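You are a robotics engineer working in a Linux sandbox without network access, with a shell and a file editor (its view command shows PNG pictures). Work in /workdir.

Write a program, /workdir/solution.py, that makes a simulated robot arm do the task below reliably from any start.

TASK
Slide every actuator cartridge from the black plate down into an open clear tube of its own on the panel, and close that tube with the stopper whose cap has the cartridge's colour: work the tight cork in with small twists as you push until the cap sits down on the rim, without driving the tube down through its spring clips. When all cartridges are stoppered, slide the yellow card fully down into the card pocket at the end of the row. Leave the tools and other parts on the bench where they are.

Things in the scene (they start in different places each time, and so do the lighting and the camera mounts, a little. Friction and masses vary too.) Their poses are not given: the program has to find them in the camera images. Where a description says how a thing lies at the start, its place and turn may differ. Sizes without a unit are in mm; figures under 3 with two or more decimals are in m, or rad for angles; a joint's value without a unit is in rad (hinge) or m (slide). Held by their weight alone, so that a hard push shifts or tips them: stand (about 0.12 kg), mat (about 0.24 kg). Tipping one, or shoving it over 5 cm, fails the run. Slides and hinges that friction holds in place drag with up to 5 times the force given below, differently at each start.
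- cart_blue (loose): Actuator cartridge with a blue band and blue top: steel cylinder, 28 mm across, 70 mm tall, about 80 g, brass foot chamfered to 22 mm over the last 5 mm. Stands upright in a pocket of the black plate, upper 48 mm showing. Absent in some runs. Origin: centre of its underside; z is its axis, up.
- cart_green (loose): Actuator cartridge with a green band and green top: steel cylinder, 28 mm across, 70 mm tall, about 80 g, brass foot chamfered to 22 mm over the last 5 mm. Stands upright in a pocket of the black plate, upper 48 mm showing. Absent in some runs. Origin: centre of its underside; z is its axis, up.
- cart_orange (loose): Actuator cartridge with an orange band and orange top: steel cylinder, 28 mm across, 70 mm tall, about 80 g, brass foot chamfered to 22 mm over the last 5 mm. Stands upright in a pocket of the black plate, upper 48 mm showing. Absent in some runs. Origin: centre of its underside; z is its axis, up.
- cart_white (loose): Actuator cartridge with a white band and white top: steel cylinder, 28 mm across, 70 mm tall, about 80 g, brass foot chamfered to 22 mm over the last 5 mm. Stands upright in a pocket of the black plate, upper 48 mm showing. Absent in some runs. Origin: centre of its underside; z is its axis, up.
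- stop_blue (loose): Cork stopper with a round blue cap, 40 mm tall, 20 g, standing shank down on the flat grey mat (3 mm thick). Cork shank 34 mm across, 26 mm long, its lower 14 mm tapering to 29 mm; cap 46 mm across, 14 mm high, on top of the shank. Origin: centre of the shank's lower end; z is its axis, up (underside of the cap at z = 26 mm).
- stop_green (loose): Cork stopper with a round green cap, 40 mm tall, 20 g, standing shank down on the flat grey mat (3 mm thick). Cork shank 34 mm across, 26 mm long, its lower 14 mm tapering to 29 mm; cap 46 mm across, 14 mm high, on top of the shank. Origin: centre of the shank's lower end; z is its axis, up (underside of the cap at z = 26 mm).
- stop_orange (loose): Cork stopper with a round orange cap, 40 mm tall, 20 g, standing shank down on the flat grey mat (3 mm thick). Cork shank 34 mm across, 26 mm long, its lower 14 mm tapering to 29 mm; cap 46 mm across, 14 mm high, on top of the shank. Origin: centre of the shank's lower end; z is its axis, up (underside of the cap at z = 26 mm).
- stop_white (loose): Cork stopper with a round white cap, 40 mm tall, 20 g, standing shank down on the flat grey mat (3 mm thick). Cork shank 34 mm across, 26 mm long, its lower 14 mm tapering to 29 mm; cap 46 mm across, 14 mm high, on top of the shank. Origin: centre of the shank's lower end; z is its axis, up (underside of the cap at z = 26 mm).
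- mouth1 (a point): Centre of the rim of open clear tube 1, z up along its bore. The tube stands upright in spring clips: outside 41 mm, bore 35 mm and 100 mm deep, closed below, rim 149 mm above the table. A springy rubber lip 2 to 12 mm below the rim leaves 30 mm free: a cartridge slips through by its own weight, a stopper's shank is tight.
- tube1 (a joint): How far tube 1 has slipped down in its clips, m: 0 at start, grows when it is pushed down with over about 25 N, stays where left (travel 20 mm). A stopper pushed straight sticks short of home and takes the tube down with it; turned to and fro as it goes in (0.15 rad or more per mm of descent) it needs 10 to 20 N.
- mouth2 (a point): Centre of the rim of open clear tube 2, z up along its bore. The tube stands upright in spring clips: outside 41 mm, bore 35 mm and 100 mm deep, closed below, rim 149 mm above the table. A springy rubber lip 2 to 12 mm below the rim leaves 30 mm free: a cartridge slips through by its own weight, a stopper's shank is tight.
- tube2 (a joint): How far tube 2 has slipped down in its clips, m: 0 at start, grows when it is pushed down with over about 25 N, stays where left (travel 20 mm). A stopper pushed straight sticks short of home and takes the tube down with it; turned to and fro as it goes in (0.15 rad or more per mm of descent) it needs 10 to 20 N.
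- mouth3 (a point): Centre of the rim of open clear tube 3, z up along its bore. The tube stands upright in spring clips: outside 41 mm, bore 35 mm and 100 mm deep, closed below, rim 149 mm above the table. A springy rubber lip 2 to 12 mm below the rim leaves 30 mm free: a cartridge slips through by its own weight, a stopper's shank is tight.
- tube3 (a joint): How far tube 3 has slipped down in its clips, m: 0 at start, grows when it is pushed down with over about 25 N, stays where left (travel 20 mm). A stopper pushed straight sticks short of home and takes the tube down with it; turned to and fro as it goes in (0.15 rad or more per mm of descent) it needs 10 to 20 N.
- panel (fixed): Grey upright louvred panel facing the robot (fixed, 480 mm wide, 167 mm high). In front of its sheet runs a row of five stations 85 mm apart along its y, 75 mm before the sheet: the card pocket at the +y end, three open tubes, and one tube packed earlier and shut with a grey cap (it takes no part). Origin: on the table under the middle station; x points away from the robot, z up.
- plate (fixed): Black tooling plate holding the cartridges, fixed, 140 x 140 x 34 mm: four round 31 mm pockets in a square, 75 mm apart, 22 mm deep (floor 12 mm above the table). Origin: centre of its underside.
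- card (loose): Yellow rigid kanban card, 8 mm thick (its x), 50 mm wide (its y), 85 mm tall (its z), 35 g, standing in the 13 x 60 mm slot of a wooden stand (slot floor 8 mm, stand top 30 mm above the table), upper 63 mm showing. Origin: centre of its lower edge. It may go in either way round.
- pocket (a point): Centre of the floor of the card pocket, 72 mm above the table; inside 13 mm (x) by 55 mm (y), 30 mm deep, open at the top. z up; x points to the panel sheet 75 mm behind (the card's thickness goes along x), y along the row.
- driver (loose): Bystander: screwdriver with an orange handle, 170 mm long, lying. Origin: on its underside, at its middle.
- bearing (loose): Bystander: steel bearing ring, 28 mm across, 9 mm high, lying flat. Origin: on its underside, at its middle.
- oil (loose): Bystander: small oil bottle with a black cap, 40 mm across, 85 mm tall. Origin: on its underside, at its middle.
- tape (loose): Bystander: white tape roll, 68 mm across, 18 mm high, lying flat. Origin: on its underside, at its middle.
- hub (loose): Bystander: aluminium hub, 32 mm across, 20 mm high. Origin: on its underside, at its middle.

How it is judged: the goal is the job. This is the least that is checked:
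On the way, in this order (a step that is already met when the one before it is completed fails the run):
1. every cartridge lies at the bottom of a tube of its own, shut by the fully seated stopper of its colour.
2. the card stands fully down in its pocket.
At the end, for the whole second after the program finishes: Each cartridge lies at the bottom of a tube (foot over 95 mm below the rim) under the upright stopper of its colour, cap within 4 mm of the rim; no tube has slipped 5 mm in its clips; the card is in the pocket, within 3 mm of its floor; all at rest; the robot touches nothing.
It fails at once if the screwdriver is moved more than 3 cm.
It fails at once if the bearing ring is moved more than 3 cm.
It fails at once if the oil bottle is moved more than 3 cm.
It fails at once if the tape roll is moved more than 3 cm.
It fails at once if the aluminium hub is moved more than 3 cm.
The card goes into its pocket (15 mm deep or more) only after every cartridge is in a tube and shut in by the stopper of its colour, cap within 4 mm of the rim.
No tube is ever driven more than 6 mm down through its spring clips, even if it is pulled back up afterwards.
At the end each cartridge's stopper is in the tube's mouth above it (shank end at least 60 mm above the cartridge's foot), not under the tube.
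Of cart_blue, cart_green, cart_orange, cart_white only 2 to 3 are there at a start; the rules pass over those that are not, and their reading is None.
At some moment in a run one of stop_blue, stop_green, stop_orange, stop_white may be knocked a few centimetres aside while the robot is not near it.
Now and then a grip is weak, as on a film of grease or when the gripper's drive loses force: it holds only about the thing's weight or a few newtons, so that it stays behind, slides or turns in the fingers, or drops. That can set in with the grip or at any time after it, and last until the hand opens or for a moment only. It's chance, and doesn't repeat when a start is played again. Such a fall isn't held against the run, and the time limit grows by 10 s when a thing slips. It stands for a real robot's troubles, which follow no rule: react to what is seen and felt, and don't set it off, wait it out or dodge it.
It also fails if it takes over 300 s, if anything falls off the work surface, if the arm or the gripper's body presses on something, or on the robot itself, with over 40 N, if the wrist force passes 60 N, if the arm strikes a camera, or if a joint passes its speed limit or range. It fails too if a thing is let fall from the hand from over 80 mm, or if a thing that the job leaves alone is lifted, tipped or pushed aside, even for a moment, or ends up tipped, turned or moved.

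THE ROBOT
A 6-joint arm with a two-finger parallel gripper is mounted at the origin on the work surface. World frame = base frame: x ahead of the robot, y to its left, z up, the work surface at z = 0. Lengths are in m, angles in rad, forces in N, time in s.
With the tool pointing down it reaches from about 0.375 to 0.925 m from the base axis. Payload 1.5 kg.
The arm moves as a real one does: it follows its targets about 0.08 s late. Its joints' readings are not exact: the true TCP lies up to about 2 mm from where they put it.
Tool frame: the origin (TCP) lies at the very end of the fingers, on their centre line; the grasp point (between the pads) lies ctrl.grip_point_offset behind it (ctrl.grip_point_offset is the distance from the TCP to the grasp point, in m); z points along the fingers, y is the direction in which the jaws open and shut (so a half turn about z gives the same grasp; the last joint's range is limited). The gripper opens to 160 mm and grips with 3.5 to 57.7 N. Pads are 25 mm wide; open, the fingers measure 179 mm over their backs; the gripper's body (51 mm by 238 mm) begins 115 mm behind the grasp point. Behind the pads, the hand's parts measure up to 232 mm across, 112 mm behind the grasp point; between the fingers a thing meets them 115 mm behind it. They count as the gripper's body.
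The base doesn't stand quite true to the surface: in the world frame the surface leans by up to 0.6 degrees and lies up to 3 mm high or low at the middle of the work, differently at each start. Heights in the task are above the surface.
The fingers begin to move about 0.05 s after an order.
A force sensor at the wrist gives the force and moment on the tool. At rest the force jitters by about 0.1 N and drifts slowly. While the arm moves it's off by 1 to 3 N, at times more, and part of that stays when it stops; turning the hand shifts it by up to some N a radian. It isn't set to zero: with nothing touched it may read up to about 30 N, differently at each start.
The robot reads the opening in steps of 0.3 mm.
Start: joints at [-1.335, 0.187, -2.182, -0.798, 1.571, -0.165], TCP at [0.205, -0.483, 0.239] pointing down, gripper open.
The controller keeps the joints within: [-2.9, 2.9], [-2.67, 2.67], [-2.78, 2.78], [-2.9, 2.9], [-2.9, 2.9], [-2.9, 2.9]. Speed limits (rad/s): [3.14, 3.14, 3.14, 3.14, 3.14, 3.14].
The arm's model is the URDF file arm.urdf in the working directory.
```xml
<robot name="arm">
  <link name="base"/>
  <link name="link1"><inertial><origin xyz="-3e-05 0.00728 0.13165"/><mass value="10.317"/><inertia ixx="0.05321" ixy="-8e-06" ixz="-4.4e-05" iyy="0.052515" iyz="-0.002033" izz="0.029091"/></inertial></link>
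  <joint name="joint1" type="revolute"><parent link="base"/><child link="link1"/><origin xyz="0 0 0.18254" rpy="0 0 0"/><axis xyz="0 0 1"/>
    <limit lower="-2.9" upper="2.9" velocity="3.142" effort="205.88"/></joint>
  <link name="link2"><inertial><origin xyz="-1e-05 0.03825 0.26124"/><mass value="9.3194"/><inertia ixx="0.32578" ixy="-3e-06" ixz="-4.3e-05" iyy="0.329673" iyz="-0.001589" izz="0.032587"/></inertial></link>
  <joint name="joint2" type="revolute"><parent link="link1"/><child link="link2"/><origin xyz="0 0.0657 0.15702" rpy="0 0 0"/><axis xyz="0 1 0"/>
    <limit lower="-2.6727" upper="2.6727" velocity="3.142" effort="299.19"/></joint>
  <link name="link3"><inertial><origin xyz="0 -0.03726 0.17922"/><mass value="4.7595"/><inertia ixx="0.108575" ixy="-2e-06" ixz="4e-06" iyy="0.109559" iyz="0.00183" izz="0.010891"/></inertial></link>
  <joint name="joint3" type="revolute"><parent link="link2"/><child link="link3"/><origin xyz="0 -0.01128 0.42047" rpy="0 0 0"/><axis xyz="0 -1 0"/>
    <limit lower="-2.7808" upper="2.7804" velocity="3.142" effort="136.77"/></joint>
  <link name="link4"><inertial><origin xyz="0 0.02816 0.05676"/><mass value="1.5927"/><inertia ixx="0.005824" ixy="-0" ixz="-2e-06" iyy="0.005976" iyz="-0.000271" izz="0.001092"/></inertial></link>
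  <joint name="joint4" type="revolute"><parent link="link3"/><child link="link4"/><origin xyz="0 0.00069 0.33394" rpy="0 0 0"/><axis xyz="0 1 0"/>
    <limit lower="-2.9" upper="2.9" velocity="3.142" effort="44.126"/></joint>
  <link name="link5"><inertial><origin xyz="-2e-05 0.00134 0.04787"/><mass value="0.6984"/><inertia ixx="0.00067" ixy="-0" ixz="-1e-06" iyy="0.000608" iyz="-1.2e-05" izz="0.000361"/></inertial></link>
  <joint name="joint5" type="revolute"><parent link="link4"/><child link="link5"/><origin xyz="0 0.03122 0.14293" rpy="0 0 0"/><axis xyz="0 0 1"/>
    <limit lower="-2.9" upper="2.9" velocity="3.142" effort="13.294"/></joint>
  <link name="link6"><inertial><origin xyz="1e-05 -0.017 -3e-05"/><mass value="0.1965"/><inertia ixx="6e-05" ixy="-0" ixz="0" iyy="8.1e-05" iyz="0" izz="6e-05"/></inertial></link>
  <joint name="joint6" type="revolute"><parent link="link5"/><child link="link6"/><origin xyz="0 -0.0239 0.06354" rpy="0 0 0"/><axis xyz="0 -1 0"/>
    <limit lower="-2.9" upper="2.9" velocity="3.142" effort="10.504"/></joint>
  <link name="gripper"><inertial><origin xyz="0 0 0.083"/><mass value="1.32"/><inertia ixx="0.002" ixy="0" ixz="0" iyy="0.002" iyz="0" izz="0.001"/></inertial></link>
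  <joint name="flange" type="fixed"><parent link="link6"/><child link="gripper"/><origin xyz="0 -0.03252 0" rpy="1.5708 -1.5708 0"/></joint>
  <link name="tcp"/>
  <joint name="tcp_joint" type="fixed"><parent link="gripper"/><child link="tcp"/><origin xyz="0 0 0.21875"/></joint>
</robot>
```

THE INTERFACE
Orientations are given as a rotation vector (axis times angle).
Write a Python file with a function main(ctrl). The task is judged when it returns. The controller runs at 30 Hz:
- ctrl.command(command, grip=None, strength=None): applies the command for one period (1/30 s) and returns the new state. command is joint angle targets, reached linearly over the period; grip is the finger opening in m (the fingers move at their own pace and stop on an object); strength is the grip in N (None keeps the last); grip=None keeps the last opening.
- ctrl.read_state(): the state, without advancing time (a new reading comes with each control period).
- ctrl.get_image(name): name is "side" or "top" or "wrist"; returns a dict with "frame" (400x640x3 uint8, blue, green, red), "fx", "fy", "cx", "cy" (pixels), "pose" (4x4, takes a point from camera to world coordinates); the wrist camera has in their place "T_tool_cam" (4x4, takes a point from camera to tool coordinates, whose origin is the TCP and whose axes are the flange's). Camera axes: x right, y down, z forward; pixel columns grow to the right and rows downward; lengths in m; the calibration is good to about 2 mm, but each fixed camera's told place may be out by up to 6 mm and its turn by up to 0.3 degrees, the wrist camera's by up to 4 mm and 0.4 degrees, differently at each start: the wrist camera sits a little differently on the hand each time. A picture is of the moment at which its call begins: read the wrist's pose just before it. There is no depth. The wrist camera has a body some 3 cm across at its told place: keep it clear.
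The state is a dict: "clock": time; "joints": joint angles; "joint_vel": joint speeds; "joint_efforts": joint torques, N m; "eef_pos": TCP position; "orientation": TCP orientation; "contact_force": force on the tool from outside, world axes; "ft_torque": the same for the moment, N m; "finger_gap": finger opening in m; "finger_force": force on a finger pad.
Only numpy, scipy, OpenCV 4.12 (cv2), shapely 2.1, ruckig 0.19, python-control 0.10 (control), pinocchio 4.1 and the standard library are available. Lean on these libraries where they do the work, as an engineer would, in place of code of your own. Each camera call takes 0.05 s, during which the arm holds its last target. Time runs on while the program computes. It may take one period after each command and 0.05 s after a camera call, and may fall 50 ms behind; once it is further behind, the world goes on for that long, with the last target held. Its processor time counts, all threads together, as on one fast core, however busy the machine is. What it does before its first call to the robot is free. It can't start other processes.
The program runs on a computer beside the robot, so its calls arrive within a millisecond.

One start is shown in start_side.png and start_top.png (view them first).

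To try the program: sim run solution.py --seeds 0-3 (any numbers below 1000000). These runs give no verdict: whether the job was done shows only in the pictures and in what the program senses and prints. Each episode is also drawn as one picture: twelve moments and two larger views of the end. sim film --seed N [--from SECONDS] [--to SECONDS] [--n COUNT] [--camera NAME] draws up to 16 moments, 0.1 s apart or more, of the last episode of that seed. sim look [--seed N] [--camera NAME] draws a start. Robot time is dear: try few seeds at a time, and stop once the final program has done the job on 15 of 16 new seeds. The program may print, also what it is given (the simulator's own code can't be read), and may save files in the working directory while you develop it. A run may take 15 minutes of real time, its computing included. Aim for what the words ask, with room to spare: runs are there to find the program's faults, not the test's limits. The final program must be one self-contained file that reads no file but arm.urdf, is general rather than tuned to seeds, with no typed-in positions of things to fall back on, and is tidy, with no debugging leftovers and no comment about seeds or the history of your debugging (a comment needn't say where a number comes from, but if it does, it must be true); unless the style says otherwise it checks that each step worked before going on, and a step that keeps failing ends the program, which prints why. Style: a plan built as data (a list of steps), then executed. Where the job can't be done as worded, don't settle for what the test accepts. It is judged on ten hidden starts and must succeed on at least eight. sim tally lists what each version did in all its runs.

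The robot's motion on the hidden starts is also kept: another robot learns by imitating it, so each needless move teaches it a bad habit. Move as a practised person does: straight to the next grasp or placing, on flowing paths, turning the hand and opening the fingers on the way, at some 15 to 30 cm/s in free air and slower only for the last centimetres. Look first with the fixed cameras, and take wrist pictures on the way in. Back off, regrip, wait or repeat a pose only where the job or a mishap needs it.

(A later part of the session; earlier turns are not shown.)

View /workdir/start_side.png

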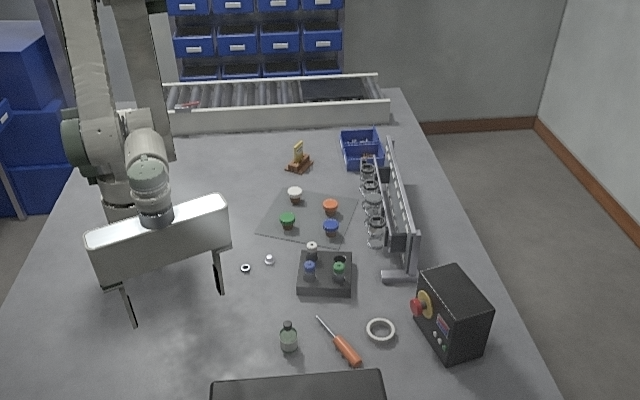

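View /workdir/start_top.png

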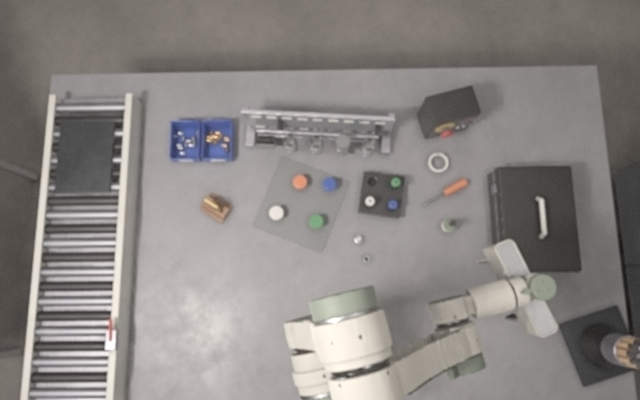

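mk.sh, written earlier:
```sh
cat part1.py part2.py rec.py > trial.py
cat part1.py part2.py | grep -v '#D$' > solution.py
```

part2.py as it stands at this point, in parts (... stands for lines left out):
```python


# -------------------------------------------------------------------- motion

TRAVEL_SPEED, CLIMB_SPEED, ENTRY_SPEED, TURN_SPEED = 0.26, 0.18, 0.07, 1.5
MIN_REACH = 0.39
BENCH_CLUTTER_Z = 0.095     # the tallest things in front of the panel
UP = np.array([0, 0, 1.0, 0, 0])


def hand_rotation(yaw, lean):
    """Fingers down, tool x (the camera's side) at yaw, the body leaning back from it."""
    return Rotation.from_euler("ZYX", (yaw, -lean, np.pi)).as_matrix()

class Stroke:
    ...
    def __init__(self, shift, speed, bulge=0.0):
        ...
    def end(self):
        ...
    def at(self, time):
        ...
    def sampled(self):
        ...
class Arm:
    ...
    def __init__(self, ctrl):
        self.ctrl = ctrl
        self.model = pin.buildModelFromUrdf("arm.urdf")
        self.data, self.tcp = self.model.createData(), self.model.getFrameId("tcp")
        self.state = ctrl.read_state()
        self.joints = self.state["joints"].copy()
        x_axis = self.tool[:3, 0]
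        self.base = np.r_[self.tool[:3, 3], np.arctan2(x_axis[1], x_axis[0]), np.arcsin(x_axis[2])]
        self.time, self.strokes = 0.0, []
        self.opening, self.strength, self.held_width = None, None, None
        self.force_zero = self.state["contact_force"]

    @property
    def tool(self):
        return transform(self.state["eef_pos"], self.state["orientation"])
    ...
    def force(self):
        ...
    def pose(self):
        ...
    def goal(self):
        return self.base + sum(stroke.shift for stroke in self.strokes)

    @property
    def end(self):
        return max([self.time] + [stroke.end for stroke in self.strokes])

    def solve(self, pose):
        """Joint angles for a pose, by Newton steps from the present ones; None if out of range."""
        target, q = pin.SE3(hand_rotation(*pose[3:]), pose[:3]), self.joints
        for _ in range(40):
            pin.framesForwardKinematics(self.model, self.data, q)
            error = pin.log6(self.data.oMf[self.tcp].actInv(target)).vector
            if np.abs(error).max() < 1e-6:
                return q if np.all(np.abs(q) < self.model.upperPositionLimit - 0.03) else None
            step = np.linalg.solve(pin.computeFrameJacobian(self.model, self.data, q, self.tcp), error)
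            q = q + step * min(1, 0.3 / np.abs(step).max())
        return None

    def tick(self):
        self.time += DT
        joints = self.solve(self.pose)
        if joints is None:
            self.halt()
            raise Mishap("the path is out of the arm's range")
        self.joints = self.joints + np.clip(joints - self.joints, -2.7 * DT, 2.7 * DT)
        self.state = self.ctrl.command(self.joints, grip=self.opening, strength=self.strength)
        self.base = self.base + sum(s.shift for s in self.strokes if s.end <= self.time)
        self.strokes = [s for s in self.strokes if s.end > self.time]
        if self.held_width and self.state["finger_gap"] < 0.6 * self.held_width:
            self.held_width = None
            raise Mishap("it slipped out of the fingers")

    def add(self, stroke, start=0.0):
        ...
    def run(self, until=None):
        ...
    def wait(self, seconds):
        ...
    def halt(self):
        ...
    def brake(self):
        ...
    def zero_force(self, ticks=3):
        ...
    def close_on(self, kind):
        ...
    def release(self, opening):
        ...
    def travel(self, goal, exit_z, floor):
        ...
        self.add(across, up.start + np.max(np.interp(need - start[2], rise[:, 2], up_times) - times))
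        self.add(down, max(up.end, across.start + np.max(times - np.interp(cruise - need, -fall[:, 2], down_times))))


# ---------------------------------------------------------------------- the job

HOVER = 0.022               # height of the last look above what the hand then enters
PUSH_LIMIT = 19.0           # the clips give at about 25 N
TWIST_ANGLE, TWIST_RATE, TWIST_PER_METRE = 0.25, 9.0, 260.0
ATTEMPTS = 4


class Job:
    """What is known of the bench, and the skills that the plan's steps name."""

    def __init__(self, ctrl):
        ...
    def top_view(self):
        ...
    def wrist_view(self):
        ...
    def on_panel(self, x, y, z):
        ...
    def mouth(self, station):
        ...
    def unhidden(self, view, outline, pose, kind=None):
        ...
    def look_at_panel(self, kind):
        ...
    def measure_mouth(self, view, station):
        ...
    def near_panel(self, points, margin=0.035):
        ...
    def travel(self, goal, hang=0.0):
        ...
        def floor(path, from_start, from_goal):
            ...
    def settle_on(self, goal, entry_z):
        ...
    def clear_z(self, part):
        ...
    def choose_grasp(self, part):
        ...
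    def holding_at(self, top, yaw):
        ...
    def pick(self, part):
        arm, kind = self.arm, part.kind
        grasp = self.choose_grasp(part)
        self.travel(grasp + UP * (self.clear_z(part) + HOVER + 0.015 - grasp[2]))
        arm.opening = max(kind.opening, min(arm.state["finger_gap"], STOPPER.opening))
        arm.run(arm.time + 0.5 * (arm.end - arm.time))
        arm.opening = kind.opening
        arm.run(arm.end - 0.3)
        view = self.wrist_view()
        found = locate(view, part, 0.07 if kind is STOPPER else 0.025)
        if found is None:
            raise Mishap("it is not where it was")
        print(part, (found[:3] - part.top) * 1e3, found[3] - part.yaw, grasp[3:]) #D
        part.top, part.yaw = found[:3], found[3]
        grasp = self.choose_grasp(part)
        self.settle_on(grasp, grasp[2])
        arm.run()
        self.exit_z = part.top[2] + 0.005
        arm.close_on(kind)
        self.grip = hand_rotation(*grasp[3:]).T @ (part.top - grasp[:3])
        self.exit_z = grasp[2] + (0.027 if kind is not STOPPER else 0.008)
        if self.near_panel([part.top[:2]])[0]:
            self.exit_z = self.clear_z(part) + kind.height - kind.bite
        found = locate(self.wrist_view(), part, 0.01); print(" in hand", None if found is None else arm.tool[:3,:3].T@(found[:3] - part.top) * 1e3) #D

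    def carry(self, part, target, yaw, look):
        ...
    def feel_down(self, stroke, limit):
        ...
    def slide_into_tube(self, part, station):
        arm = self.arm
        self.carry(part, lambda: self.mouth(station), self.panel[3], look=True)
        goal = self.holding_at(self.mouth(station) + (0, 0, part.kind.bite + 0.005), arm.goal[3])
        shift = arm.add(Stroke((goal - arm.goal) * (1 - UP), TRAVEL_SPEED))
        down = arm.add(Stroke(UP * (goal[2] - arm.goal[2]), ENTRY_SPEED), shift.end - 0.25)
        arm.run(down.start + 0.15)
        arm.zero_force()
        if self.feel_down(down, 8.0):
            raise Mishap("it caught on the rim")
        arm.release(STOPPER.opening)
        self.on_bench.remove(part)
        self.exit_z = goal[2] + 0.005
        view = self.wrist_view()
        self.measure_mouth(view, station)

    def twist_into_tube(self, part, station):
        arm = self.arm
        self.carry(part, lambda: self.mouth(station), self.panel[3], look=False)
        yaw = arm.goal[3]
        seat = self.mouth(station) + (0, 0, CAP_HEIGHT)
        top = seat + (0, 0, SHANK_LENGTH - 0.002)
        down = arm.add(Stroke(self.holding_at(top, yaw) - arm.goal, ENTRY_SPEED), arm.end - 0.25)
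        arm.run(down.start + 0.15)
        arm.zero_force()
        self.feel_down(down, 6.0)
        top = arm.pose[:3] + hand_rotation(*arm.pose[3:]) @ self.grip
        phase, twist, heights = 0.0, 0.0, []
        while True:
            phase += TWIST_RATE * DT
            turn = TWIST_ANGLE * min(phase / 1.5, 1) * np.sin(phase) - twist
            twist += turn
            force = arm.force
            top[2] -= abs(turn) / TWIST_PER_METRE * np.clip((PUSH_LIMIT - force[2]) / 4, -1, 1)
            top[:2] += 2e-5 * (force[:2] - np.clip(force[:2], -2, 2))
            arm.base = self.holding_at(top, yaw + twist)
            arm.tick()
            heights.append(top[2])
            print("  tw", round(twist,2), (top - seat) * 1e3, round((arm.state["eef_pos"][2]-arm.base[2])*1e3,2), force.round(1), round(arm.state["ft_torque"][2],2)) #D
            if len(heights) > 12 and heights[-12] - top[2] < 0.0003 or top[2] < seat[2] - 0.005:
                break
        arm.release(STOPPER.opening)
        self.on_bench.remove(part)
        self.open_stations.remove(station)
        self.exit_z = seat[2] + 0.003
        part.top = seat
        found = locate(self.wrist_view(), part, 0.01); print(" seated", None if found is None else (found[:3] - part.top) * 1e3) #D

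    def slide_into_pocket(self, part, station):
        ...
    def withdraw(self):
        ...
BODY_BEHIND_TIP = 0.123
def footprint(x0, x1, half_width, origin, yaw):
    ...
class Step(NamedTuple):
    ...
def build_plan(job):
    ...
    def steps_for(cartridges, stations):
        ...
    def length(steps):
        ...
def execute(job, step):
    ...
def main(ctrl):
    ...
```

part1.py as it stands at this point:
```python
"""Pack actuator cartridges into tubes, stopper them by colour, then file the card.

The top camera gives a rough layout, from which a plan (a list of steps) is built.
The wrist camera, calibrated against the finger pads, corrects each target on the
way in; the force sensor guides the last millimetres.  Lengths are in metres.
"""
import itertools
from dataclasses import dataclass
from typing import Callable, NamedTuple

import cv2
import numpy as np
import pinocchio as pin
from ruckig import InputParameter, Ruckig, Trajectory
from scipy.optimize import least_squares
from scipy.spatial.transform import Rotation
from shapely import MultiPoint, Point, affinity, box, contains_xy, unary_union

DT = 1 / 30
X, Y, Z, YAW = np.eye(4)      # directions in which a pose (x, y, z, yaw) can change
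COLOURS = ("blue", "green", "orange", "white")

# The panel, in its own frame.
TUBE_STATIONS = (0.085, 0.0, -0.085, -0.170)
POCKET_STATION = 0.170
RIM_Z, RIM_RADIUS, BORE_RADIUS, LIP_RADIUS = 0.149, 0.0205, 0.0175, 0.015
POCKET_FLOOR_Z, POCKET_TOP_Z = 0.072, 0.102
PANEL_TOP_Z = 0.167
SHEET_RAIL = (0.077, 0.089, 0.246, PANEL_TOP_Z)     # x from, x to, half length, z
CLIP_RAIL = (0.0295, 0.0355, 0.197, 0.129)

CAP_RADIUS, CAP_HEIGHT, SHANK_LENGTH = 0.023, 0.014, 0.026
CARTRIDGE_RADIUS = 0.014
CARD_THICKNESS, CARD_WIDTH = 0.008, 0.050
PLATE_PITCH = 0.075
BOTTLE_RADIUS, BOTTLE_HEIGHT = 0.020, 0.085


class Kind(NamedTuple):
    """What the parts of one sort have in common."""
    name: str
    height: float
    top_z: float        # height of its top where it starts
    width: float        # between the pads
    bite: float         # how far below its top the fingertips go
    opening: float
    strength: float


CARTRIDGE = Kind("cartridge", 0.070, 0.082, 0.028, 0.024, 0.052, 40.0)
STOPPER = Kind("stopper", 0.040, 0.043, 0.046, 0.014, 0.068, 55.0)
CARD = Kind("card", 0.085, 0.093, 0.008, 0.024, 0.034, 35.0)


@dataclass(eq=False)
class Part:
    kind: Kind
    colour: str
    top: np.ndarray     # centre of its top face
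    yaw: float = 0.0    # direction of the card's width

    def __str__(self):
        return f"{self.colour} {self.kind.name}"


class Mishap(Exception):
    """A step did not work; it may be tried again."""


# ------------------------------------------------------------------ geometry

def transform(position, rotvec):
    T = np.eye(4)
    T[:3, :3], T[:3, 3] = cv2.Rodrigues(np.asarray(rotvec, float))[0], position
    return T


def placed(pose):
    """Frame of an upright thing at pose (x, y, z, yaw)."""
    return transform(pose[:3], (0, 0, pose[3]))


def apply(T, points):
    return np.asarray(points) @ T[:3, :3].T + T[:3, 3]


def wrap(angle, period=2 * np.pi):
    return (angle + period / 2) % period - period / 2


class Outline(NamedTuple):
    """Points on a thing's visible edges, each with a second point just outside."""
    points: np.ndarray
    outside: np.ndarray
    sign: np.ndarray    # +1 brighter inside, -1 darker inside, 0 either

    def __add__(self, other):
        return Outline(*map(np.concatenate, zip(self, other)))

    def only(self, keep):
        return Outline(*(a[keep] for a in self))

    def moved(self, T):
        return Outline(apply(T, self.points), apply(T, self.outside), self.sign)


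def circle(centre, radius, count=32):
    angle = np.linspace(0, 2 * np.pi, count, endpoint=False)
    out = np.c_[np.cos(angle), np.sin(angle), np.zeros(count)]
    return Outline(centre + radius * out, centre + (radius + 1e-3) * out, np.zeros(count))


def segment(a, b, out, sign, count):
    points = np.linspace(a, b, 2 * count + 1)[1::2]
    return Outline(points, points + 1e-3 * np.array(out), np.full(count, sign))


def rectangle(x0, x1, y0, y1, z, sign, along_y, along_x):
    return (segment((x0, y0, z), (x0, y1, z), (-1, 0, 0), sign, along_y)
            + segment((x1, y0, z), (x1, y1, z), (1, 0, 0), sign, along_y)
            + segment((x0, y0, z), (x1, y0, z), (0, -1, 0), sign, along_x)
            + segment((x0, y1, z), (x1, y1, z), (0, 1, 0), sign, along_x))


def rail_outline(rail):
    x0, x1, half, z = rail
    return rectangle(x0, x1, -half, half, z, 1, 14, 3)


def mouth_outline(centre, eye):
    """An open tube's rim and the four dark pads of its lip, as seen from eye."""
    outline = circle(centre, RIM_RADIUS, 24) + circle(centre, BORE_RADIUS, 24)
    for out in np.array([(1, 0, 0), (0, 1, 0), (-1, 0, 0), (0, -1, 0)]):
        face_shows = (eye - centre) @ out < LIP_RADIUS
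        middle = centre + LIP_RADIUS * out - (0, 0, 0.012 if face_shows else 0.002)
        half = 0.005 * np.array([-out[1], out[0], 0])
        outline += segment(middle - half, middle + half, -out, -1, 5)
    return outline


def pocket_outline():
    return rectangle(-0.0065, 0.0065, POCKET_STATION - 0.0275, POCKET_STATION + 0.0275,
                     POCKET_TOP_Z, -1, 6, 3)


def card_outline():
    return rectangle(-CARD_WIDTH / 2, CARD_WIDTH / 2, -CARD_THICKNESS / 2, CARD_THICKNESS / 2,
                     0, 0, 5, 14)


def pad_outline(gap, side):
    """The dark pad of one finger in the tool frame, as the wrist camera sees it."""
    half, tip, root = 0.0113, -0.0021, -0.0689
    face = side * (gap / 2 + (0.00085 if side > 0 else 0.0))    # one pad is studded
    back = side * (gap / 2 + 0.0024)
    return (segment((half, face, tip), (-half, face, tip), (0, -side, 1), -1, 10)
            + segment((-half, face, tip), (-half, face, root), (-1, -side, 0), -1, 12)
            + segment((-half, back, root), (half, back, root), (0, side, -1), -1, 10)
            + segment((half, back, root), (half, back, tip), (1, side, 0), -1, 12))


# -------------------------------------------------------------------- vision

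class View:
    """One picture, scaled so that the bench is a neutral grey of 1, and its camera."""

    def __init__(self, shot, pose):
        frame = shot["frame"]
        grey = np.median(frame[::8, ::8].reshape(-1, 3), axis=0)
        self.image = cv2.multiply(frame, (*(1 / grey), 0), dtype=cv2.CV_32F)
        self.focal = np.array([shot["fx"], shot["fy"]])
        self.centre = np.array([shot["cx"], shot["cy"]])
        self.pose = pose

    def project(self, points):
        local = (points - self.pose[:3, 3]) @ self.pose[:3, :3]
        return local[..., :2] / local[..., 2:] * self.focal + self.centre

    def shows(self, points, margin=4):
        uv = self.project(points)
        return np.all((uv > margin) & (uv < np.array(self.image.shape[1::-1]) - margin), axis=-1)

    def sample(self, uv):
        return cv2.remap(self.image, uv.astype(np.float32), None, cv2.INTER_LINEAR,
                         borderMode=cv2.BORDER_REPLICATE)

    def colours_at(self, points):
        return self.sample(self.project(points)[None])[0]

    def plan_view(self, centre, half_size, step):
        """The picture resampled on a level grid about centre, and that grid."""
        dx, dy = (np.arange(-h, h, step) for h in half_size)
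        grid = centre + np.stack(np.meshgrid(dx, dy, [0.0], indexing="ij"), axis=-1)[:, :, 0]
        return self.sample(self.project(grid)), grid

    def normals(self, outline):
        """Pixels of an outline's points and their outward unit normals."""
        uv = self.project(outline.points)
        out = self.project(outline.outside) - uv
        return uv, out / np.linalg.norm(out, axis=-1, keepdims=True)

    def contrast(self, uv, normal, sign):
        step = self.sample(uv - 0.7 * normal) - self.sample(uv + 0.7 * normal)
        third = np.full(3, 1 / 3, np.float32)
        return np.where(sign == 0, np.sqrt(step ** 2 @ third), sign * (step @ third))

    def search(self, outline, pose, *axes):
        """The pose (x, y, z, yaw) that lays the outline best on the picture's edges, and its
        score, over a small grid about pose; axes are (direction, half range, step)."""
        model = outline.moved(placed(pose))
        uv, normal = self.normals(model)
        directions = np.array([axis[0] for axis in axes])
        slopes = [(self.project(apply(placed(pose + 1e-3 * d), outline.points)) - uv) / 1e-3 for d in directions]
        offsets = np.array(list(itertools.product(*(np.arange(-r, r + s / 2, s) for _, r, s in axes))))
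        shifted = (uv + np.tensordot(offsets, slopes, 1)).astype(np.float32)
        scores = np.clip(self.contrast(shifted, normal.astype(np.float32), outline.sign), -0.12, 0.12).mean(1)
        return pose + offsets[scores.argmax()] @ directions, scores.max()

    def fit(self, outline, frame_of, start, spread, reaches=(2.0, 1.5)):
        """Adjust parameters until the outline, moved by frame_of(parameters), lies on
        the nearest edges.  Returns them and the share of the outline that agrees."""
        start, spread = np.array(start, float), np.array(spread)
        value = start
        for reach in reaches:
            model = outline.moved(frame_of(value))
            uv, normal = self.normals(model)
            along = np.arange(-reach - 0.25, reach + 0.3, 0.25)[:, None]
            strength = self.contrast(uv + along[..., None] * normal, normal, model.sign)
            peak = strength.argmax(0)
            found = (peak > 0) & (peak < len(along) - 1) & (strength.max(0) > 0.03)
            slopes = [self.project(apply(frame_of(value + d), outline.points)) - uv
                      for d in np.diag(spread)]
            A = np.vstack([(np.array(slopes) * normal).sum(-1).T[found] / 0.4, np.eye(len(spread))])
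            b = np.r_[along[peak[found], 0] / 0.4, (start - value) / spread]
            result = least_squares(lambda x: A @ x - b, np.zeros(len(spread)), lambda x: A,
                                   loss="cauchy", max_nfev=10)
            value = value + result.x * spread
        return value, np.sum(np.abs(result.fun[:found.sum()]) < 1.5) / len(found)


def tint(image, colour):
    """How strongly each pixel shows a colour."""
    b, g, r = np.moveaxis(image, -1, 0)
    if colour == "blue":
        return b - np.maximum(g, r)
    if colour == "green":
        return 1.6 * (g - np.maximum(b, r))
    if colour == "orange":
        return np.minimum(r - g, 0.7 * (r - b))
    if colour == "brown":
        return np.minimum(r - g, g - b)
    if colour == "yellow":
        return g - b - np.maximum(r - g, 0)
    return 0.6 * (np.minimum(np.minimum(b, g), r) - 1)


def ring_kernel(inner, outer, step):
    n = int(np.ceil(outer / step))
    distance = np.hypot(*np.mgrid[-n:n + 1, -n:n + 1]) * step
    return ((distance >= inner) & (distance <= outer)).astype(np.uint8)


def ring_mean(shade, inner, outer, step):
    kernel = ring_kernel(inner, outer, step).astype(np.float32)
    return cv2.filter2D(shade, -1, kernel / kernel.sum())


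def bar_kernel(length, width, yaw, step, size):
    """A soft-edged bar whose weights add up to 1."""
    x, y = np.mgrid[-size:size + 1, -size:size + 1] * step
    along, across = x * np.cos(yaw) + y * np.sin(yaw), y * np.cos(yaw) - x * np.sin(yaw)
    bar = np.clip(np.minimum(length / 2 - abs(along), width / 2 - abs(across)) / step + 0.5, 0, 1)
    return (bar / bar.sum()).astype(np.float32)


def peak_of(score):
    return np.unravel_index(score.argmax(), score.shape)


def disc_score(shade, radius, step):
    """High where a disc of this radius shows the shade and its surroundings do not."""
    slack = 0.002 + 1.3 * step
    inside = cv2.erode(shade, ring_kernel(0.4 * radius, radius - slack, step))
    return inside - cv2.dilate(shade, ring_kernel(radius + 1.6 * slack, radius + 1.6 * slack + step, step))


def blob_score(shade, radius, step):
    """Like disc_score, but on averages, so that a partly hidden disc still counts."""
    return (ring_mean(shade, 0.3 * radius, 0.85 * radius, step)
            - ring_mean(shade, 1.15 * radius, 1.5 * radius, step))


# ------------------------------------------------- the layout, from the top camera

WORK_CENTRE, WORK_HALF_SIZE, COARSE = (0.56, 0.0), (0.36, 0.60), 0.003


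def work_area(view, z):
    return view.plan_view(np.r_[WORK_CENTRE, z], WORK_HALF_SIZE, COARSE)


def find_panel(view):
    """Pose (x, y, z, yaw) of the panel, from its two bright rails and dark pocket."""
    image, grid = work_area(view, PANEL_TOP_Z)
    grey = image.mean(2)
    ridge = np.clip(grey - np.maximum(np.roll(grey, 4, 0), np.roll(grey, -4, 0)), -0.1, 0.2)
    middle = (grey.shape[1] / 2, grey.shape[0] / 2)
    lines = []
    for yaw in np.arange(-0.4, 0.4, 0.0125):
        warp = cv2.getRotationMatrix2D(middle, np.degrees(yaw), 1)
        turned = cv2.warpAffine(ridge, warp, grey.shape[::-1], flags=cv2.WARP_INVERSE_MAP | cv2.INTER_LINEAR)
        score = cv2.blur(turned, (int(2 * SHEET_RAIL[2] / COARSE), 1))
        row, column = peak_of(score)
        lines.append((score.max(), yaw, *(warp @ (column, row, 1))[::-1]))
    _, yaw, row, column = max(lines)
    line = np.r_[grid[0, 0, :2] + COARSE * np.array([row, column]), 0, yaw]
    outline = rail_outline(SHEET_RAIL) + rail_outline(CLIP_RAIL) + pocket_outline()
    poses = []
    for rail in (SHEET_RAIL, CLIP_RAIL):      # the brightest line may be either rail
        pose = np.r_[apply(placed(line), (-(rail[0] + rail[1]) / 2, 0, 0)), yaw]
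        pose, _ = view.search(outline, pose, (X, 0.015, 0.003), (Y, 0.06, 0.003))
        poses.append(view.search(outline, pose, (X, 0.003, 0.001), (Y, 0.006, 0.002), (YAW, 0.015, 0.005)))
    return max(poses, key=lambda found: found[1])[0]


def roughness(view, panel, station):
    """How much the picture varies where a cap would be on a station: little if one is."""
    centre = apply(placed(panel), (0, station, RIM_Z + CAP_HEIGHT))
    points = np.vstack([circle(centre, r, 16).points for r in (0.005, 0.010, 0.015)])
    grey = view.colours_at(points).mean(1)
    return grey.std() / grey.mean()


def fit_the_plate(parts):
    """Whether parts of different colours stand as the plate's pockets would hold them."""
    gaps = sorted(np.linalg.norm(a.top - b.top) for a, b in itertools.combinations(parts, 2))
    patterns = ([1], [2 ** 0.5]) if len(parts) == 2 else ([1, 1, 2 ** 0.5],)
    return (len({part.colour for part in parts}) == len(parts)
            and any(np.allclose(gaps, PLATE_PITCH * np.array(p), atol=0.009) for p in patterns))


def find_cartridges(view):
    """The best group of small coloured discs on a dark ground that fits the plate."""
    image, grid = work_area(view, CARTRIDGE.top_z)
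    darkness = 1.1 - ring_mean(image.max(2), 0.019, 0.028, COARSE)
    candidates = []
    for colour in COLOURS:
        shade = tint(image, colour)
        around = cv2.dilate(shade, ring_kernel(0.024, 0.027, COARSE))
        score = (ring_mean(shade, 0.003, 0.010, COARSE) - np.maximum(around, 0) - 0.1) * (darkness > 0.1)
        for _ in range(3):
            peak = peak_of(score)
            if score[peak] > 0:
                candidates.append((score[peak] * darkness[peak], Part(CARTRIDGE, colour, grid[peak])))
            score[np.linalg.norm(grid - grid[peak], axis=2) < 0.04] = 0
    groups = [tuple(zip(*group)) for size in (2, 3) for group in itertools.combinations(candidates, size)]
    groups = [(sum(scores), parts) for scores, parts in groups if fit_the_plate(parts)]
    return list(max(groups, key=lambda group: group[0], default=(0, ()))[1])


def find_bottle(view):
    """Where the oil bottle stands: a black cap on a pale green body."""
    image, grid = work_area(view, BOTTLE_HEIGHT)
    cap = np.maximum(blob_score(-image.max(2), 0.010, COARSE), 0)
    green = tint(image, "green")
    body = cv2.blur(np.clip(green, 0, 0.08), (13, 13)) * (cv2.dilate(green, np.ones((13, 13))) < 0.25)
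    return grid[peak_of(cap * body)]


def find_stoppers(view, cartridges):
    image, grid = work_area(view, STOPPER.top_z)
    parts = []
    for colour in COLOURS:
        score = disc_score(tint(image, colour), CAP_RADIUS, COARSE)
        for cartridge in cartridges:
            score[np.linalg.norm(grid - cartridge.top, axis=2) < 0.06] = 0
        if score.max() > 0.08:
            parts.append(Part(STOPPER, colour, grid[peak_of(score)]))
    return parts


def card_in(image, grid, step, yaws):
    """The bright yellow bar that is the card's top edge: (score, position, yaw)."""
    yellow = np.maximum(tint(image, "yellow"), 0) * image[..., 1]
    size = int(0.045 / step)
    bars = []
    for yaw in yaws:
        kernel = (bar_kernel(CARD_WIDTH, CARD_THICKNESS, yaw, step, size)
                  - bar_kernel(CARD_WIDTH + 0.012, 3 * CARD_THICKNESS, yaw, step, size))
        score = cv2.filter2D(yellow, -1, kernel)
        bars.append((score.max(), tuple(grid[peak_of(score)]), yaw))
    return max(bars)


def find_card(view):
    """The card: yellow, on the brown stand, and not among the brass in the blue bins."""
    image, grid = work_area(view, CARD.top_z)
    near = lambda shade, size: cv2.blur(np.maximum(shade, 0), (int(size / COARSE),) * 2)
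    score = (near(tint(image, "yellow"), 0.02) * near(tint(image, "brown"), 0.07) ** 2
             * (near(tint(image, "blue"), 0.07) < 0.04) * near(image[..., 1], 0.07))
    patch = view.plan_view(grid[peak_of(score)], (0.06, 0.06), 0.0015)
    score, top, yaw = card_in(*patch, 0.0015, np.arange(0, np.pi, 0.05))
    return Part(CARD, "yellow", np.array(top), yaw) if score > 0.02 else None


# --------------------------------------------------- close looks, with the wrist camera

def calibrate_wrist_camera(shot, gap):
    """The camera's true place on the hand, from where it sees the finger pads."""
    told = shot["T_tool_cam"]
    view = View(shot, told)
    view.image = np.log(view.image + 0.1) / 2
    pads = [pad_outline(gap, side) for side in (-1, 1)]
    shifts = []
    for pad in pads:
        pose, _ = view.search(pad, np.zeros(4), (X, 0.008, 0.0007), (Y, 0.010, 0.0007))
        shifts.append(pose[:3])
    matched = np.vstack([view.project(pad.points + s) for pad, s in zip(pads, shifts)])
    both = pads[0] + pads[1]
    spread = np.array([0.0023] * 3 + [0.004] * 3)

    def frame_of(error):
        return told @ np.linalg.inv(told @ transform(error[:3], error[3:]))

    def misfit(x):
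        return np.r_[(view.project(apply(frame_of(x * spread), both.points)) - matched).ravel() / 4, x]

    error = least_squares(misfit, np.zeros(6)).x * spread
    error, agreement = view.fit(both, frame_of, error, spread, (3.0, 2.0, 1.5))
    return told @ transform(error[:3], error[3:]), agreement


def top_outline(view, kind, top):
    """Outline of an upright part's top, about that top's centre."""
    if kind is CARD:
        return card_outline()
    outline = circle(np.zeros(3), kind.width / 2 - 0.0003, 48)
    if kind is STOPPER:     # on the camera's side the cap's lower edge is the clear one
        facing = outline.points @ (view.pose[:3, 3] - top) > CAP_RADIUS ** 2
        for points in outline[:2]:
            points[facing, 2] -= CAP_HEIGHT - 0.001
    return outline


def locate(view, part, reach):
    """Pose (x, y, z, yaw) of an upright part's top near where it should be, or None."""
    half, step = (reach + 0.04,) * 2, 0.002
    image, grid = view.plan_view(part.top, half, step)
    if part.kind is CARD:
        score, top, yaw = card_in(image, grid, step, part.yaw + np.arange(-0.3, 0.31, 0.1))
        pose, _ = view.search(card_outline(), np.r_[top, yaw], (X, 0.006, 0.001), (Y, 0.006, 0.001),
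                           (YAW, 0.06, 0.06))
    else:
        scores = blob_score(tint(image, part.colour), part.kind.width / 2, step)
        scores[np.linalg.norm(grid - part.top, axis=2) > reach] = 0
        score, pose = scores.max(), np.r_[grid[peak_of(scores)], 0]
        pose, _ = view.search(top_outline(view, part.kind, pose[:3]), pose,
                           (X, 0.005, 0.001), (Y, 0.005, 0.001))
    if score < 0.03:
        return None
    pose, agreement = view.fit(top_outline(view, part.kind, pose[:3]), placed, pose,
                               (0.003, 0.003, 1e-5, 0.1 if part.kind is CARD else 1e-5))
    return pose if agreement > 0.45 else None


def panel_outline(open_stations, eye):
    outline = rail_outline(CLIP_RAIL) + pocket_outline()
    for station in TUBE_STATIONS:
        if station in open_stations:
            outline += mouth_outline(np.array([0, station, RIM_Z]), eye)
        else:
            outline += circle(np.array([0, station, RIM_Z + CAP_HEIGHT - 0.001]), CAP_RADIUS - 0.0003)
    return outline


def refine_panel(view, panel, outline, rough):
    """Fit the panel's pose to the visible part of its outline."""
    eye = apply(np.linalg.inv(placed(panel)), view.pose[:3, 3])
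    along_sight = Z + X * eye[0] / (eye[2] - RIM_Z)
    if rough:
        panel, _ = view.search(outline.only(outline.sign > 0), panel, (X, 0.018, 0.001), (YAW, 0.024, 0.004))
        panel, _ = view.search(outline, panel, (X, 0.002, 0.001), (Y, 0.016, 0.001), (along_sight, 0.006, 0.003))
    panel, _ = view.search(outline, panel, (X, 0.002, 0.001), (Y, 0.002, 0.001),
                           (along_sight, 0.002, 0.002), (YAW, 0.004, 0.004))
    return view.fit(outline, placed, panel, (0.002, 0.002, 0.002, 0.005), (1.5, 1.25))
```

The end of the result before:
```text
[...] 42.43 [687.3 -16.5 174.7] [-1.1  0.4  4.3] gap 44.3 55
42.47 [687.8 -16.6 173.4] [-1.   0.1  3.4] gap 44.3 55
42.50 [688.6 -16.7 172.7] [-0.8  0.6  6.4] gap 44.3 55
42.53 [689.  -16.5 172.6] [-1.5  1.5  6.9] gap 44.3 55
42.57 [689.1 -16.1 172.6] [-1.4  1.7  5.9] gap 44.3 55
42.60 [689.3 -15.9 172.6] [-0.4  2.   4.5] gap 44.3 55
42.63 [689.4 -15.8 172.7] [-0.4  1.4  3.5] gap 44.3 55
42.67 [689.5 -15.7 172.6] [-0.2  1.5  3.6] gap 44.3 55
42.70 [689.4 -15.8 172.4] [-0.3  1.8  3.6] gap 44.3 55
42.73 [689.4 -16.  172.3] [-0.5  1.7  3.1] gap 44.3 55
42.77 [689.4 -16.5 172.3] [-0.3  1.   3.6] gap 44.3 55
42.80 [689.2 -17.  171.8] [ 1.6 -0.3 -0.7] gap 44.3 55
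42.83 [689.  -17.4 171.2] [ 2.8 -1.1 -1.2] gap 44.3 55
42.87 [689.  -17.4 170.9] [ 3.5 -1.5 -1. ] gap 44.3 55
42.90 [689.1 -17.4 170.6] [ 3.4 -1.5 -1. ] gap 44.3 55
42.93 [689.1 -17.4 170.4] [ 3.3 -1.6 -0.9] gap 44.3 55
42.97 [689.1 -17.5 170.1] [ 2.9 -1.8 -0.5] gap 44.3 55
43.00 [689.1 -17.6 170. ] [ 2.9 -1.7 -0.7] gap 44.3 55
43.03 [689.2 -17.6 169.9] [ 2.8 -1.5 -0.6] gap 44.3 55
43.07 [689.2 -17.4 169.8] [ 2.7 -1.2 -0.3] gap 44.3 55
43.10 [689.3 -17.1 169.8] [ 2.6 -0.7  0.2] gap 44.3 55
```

```bash
cd /workdir; python3 - <<'E'
s=open('part2.py').read()
s=s.replace('''        self.force_zero = self.state["contact_force"]

''','''        self.force_zero = self.state["contact_force"]
        self.recent = deque([self.base], maxlen=4)      # the arm runs three periods late
        self.trim = np.zeros(6)

''')
s=s.replace('''    def solve(self, pose):
        """Joint angles for a pose, by Newton steps from the present ones; None if out of range."""
        target, q = pin.SE3(hand_rotation(*pose[3:]), pose[:3]), self.joints
''','''    def solve(self, pose):
        """Joint angles for a pose, by Newton steps from the present ones; None if out of range."""
        target = pin.SE3(pin.exp3(self.trim[3:]) @ hand_rotation(*pose[3:]), pose[:3] + self.trim[:3])
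        q = self.joints
''')
s=s.replace('''    def tick(self):
        self.time += DT
''','''    def update_trim(self):
        """The joints give under load and friction.  While the hand is not travelling,
        integrate away the sideways shift and the tilt this causes; leave it soft along z."""
        self.recent.append(self.pose)
        due, tool = self.recent[0], self.tool
        if np.linalg.norm((self.recent[-1] - due)[:2]) > 0.002:
            self.trim *= 0.85
            return
        tilt = np.cross(tool[:3, 2], hand_rotation(*due[3:])[:, 2])
        self.trim += 4.0 * DT * np.r_[due[:2] - tool[:2, 3], 0, tilt[:2], 0]
        self.trim = np.clip(self.trim, -MAX_TRIM, MAX_TRIM)

    def tick(self):
        self.time += DT
        self.update_trim()
''')
s=s.replace("MIN_REACH = 0.39\n","MIN_REACH = 0.39\nMAX_TRIM = np.array([0.012, 0.012, 0, 0.04, 0.04, 0])\n")
s=s.replace("self.grip = hand_rotation(*grasp[3:]).T @ (part.top - grasp[:3])","self.grip = apply(np.linalg.inv(arm.tool), part.top) * (1, 0, 1)")
s=s.replace('arm.tool[:3,:3].T@(found[:3] - part.top) * 1e3) #D','apply(np.linalg.inv(arm.tool),found[:3])*1e3, self.grip*1e3) #D')
s=s.replace("top[:2] += 2e-5 * (force[:2] - np.clip(force[:2], -2, 2))","top[:2] += 3e-5 * (force[:2] - np.clip(force[:2], -1.5, 1.5))")
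s=s.replace('''            heights.append(top[2])
            print("  tw", round(twist,2), (top - seat) * 1e3, round((arm.state["eef_pos"][2]-arm.base[2])*1e3,2), force.round(1), round(arm.state["ft_torque"][2],2)) #D
            if len(heights) > 12 and heights[-12] - top[2] < 0.0003 or top[2] < seat[2] - 0.005:
''','''            heights.append(apply(arm.tool, self.grip)[2])
            if len(heights) % 8 == 0: print("  tw", (top - seat) * 1e3, (apply(arm.tool, self.grip) - seat) * 1e3, force.round(1), round(arm.state["ft_torque"][2],2), arm.trim*1e3) #D
            if len(heights) > 30 and heights[-30] - heights[-1] < 0.0003 or heights[-1] < seat[2] - 0.005:
''')
s=s.replace("PUSH_LIMIT = 19.0","PUSH_LIMIT = 21.0").replace("9.0, 260.0","9.0, 200.0")
s=s.replace("        arm.release(STOPPER.opening)\n        self.on_bench.remove(part)\n        self.open_st","        arm.add(Stroke(UP * (heights[-1] - top[2]), ENTRY_SPEED))\n        arm.run()\n        arm.release(STOPPER.opening)\n        self.on_bench.remove(part)\n        self.open_st")
open('part2.py','w').write(s)
s=open('part1.py').read()
s=s.replace("import itertools\n","import itertools\nfrom collections import deque\n")
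open('part1.py','w').write(s)
E
sh mk.sh; sim run trial.py --seeds 2
```

```text
seed 2: ran (57.13 s, 0.1 s of it while the program computed)
  peaks (forces smoothed over 0.04 s; joint_speed as a share of its limit): {'wrist_N': 22.4, 'joint_speed': 0.72}
  printed:
    [2.8 #2] blue cartridge [-5.68  0.28 -0.  ] 6.456944578761773e-11 [-0.07  0.  ]
    [3.8 #3]  in hand [ -1.93  -0.3  -23.09] [ -0.7   -0.   -23.09]
    [5.8 #4] panel [-4.83 -2.06 -0.02 -0.03] 0.5440613026819924
    [7.5 #5] mouth [ 0.24  1.   -0.   -0.  ] 0.5735294117647058
    [9.0 #6] blue stopper [-5.   1.3 -0. ] 8.077484758363898e-10 [-0.07  0.  ]
    [10.0 #7]  in hand [  0.52  -0.07 -12.04] [  0.6    0.   -12.04]
    [12.6 #7]   tw [ 0.    0.   22.35] [ 0.7  -0.36 23.3 ] [-0.   0.4 -1.1] 0.03 [ 0.05 -0.08  0.   -0.03 -0.22  0.  ]
    [12.9 #7]   tw [ 0.    0.   20.26] [-0.14 -0.32 21.5 ] [-0.   0.9 -0.5] -0.02 [-0.36  0.28  0.    0.78  1.43  0.  ]
    [13.1 #7]   tw [ 0.    0.   18.02] [ 0.03 -0.31 19.91] [ 0.2  0.6 -0.7] 0.01 [-0.28  0.64  0.    1.05  1.52  0.  ]
    [13.4 #7]   tw [ 0.   0.  16.3] [ 0.03 -0.3  18.33] [-0.3  0.2 -0.6] 0.02 [-0.23  0.86  0.    1.46  1.36  0.  ]
    [13.7 #7]   tw [ 0.   0.  14.7] [ 0.03 -0.64 16.63] [-0.7 -0.2  1.2] -0.06 [-0.23  1.43  0.    2.33  1.54  0.  ]
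    [13.9 #7]   tw [-0.04  0.   12.74] [ 0.37 -0.24 15.03] [-1.8  0.5  4.3] -0.09 [-0.44  1.96  0.    3.09  2.44  0.  ]
    [14.2 #7]   tw [-0.11  0.   10.43] [ 0.35 -0.51 13.98] [-1.4 -0.4  6.3] 0.19 [-0.89  2.26  0.    3.7   3.86  0.  ]
    [14.5 #7]   tw [-0.34  0.    8.62] [ 0.27 -0.48 13.25] [-2.1 -1.2  6.6] -0.27 [-1.42  2.93  0.    5.39  5.46  0.  ]
    [14.7 #7]   tw [-0.52  0.    7.03] [ 0.33  0.03 12.27] [-1.2 -0.6  8.5] 0.28 [-2.27  3.16  0.    6.49  7.88  0.  ]
    [15.0 #7]   tw [-0.6  -0.01  5.21] [-0.01 -0.34 10.83] [-1.9 -1.7 10.7] 0.2 [-3.03  3.4   0.    7.65  9.97  0.  ]
    [15.3 #7]   tw [-0.62 -0.01  2.88] [ 0.1  -0.22  9.83] [-1.7 -1.  12.5] -0.33 [-3.67  3.73  0.    8.65 11.83  0.  ]
    [15.5 #7]   tw [-0.64 -0.05  0.95] [-0.09 -0.14  8.83] [-0.9 -1.7 11.6] 0.41 [-4.42  3.88  0.    9.75 13.81  0.  ]
    [15.8 #7]   tw [-0.68 -0.08 -0.63] [ 0.03 -0.47  8.19] [-1.6 -1.  15.9] -0.41 [-5.12  4.15  0.   10.84 15.82  0.  ]
    [16.1 #7]   tw [-0.93 -0.08 -1.75] [ 0.38 -0.    7.88] [-3.1 -0.5 20.9] -0.21 [-6.2   4.38  0.   12.01 18.99  0.  ]
    [16.3 #7]   tw [-1.15 -0.14 -2.21] [-0.13 -0.21  7.88] [ 0.6 -1.5 19. ] 0.41 [-7.5   4.4   0.   13.23 22.2   0.  ]
    [16.6 #7]   tw [-1.13 -0.27 -3.04] [-0.42 -0.31  7.89] [ 1.  -2.3 19. ] -0.36 [-8.34  4.54  0.   13.63 24.44  0.  ]
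    [17.4 #8]  seated [-7.8  -0.27  0.  ]
    [18.9 #9] green cartridge [-7.9   0.46 -0.  ] 2.4893183401661767e-11 [-0.07  0.  ]
    [19.9 #10]  in hand None [  0.1  -0.  -22.2]
    [21.6 #11] panel [-0.64  0.4   0.01  1.16] 0.4391304347826087
    [23.2 #12] mouth [-0.45  0.57 -0.   -0.  ] 0.5147058823529411
    [24.6 #13] green stopper [-4.33  1.25 -0.  ] -6.693975073710509e-10 [-0.07  0.  ]
    [25.6 #14]  in hand [ -1.5   -0.01 -12.38] [ -0.35  -0.   -12.38]
    [28.2 #14]   tw [ 0.    0.   22.35] [ 0.62  0.41 23.22] [-0.3 -0.  -0.2] 0.04 [ 0.11  0.06  0.   -0.01 -0.45  0.  ]
    [28.4 #14]   tw [ 0.    0.   20.26] [ 0.23  0.03 21.58] [ 0.1 -0.8  0.3] -0.0 [-0.41 -0.34  0.    0.42  1.31  0.  ]
    [28.7 #14]   tw [ 0.    0.   18.02] [ 0.43  0.24 20.28] [ 1.6 -0.5  0.1] 0.01 [-0.76 -0.42  0.    1.77  2.15  0.  ]
    [29.0 #14]   tw [ 0.02  0.   16.3 ] [ 0.32 -0.18 18.93] [ 1.1 -0.8  0.5] 0.03 [-1.16 -0.64  0.    1.64  3.17  0.  ]
    [29.2 #14]   tw [ 0.07 -0.05 14.7 ] [ 0.29 -0.5  17.24] [ 1.4 -1.8  1.5] -0.04 [-1.44 -0.2   0.    2.27  4.03  0.  ]
    [29.5 #14]   tw [ 0.19 -0.06 12.74] [ 0.61 -0.1  15.58] [ 2.1 -0.5  3.6] -0.07 [-1.83  0.08  0.    2.25  5.31  0.  ]
    [29.8 #14]   tw [ 0.21 -0.06 10.43] [ 0.65 -0.5  14.44] [ 0.4 -0.5  5.3] 0.18 [-2.31  0.23  0.    1.76  6.9   0.  ]
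    [30.1 #14]   tw [ 0.21 -0.06  8.62] [ 0.72 -0.49 13.63] [ 0.6 -1.3  7.1] -0.22 [-2.8   0.83  0.    2.96  8.44  0.  ]
    [30.3 #14]   tw [ 0.21 -0.06  7.03] [ 0.81 -0.16 12.57] [0.2 0.5 9.8] 0.3 [-3.5   1.05  0.    2.71 10.73  0.  ]
    [30.6 #14]   tw [ 0.21 -0.06  5.21] [ 0.71 -0.66 11.06] [ 0.5 -0.6 11.5] 0.23 [-4.13  1.38  0.    3.22 12.67  0.  ]
    [30.9 #14]   tw [ 0.21 -0.06  2.88] [ 0.84 -0.24  9.85] [ 0.5 -0.9 13. ] -0.28 [-4.66  1.86  0.    4.06 14.3   0.  ]
    [31.1 #14]   tw [ 0.21 -0.06  0.95] [ 0.63 -0.32  8.73] [ 0.7 -1.  13.1] 0.42 [-5.29  1.91  0.    4.19 16.12  0.  ]
    [31.4 #14]   tw [ 0.21 -0.08 -0.61] [ 0.94 -0.55  8.26] [-0.5 -1.2 17.1] -0.43 [-5.99  2.33  0.    6.19 18.07  0.  ]
    [31.6 #14]   tw [ 0.18 -0.08 -1.42] [1.24 0.06 7.97] [-1.4  0.1 20.5] -0.24 [-7.01  2.63  0.    7.06 21.17  0.  ]
    [31.9 #14]   tw [ 0.18 -0.08 -1.53] [ 0.8  -0.53  7.91] [ 0.  -1.3 20.7] 0.38 [-8.02  2.69  0.    7.58 23.98  0.  ]
    [32.2 #14]   tw [ 0.22 -0.12 -2.31] [ 0.67 -0.11  7.95] [ 1.7 -1.5 19.3] -0.46 [-8.54  3.09  0.    8.93 25.07  0.  ]
    [33.0 #15]  seated None
    [34.5 #16] white cartridge [-5.66 -1.51  0.  ] 8.263104121559108e-10 [-0.07  0.  ]
    [35.5 #17]  in hand [ -0.81   0.12 -22.91] [ -0.28  -0.   -22.91]
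    [37.2 #18] panel [-1.55  0.5  -2.21  0.34] 0.36787564766839376
    [38.9 #19] mouth [-0.61 -0.06  0.   -0.  ] 0.5294117647058824
    [40.4 #20] white stopper [-5.93 -1.16 -0.  ] -3.760337417540027e-10 [-0.07  0.  ]
    [41.4 #21]  in hand [  1.1   -0.17 -12.14] [  1.06   0.   -12.14]
    [44.0 #21]   tw [ 0.    0.   22.35] [ 0.65  0.12 23.17] [-0.3 -0.6 -0.7] 0.03 [ 0.13 -0.16  0.    0.08 -0.49  0.  ]
    [44.3 #21]   tw [ 0.    0.   20.26] [ 0.22 -0.32 21.67] [-0.2 -0.  -0.1] -0.02 [-0.39 -0.1   0.    0.58  1.45  0.  ]
    [44.6 #21]   tw [ 0.    0.   18.02] [ 0.35 -0.09 20.34] [-0.2 -0.4  0.2] -0.01 [-0.68  0.16  0.    0.85  2.41  0.  ]
    [44.8 #21]   tw [ 0.   0.  16.3] [ 0.38 -0.13 19.16] [ 0.7 -0.3  0.8] 0.07 [-1.09  0.22  0.    1.59  3.54  0.  ]
    [45.1 #21]   tw [ 0.   0.  14.7] [ 0.43 -0.24 17.75] [ 0.1 -0.4  3.1] -0.1 [-1.55  0.45  0.    1.85  4.92  0.  ]
    [45.4 #21]   tw [ 0.    0.   12.74] [ 0.65 -0.04 16.36] [-1.1 -0.5  5.8] -0.15 [-2.11  0.61  0.    2.01  6.62  0.  ]
    [45.6 #21]   tw [ 0.    0.   10.43] [ 0.66 -0.13 15.44] [-1.5 -0.8  7.7] 0.18 [-2.8   0.69  0.    2.6   8.65  0.  ]
    [45.9 #21]   tw [-0.    0.    8.62] [ 0.63 -0.19 14.58] [-0.7 -1.1  9.1] -0.28 [-3.52  0.93  0.    2.61 10.85  0.  ]
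    [46.2 #21]   tw [-0.    0.    7.03] [ 0.57 -0.04 13.39] [-0.9 -0.7 10.9] 0.34 [-4.24  0.99  0.    2.97 12.93  0.  ]
    [46.4 #21]   tw [-0.01  0.    5.21] [ 0.52 -0.19 11.82] [-1.8 -0.8 13.6] 0.2 [-4.88  1.13  0.    3.39 14.81  0.  ]
    [46.7 #21]   tw [-0.01 -0.    2.88] [ 0.65 -0.   10.71] [-1.1 -1.3 13.9] -0.43 [-5.46  1.31  0.    3.23 16.47  0.  ]
    [47.0 #21]   tw [-0.04 -0.    0.98] [ 0.88 -0.04 10.42] [-1.1 -0.7 17.4] 0.48 [-6.32  1.39  0.    3.98 19.01  0.  ]
    [47.2 #21]   tw [-0.32 -0.    0.74] [ 0.94 -0.39 10.18] [-2.8  0.2 21.3] -0.44 [-7.53  1.57  0.    4.24 22.74  0.  ]
    [47.5 #21]   tw [-0.41 -0.    0.39] [ 0.47  0.09 10.25] [ 1.  -1.1 19.2] -0.25 [-8.62  1.7   0.    4.44 25.52  0.  ]
    [47.8 #21]   tw [-0.39 -0.01 -0.37] [ 0.19 -0.16 10.2 ] [ 1.7 -1.4 19.9] 0.43 [-9.43  1.74  0.    5.02 27.62  0.  ]
    [48.6 #22]  seated None
    [50.2 #23] yellow card [-8.59  0.72  0.  ] 0.04606807806999025 [1.6 0. ]
    [51.3 #24]  in hand [ 19.54  -0.28 -22.89] [  0.8    0.   -22.89]
    [54.8 #24] card True [0.   0.   1.08 0.   0.  ] [-9.03 -0.67 16.07]
    [55.8 #25] Done: every cartridge is stoppered and the card is in its pocket.
    rec 207710
seed 2 drawn, picture: /workdir/pics/film_35_2.png
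1 run
```

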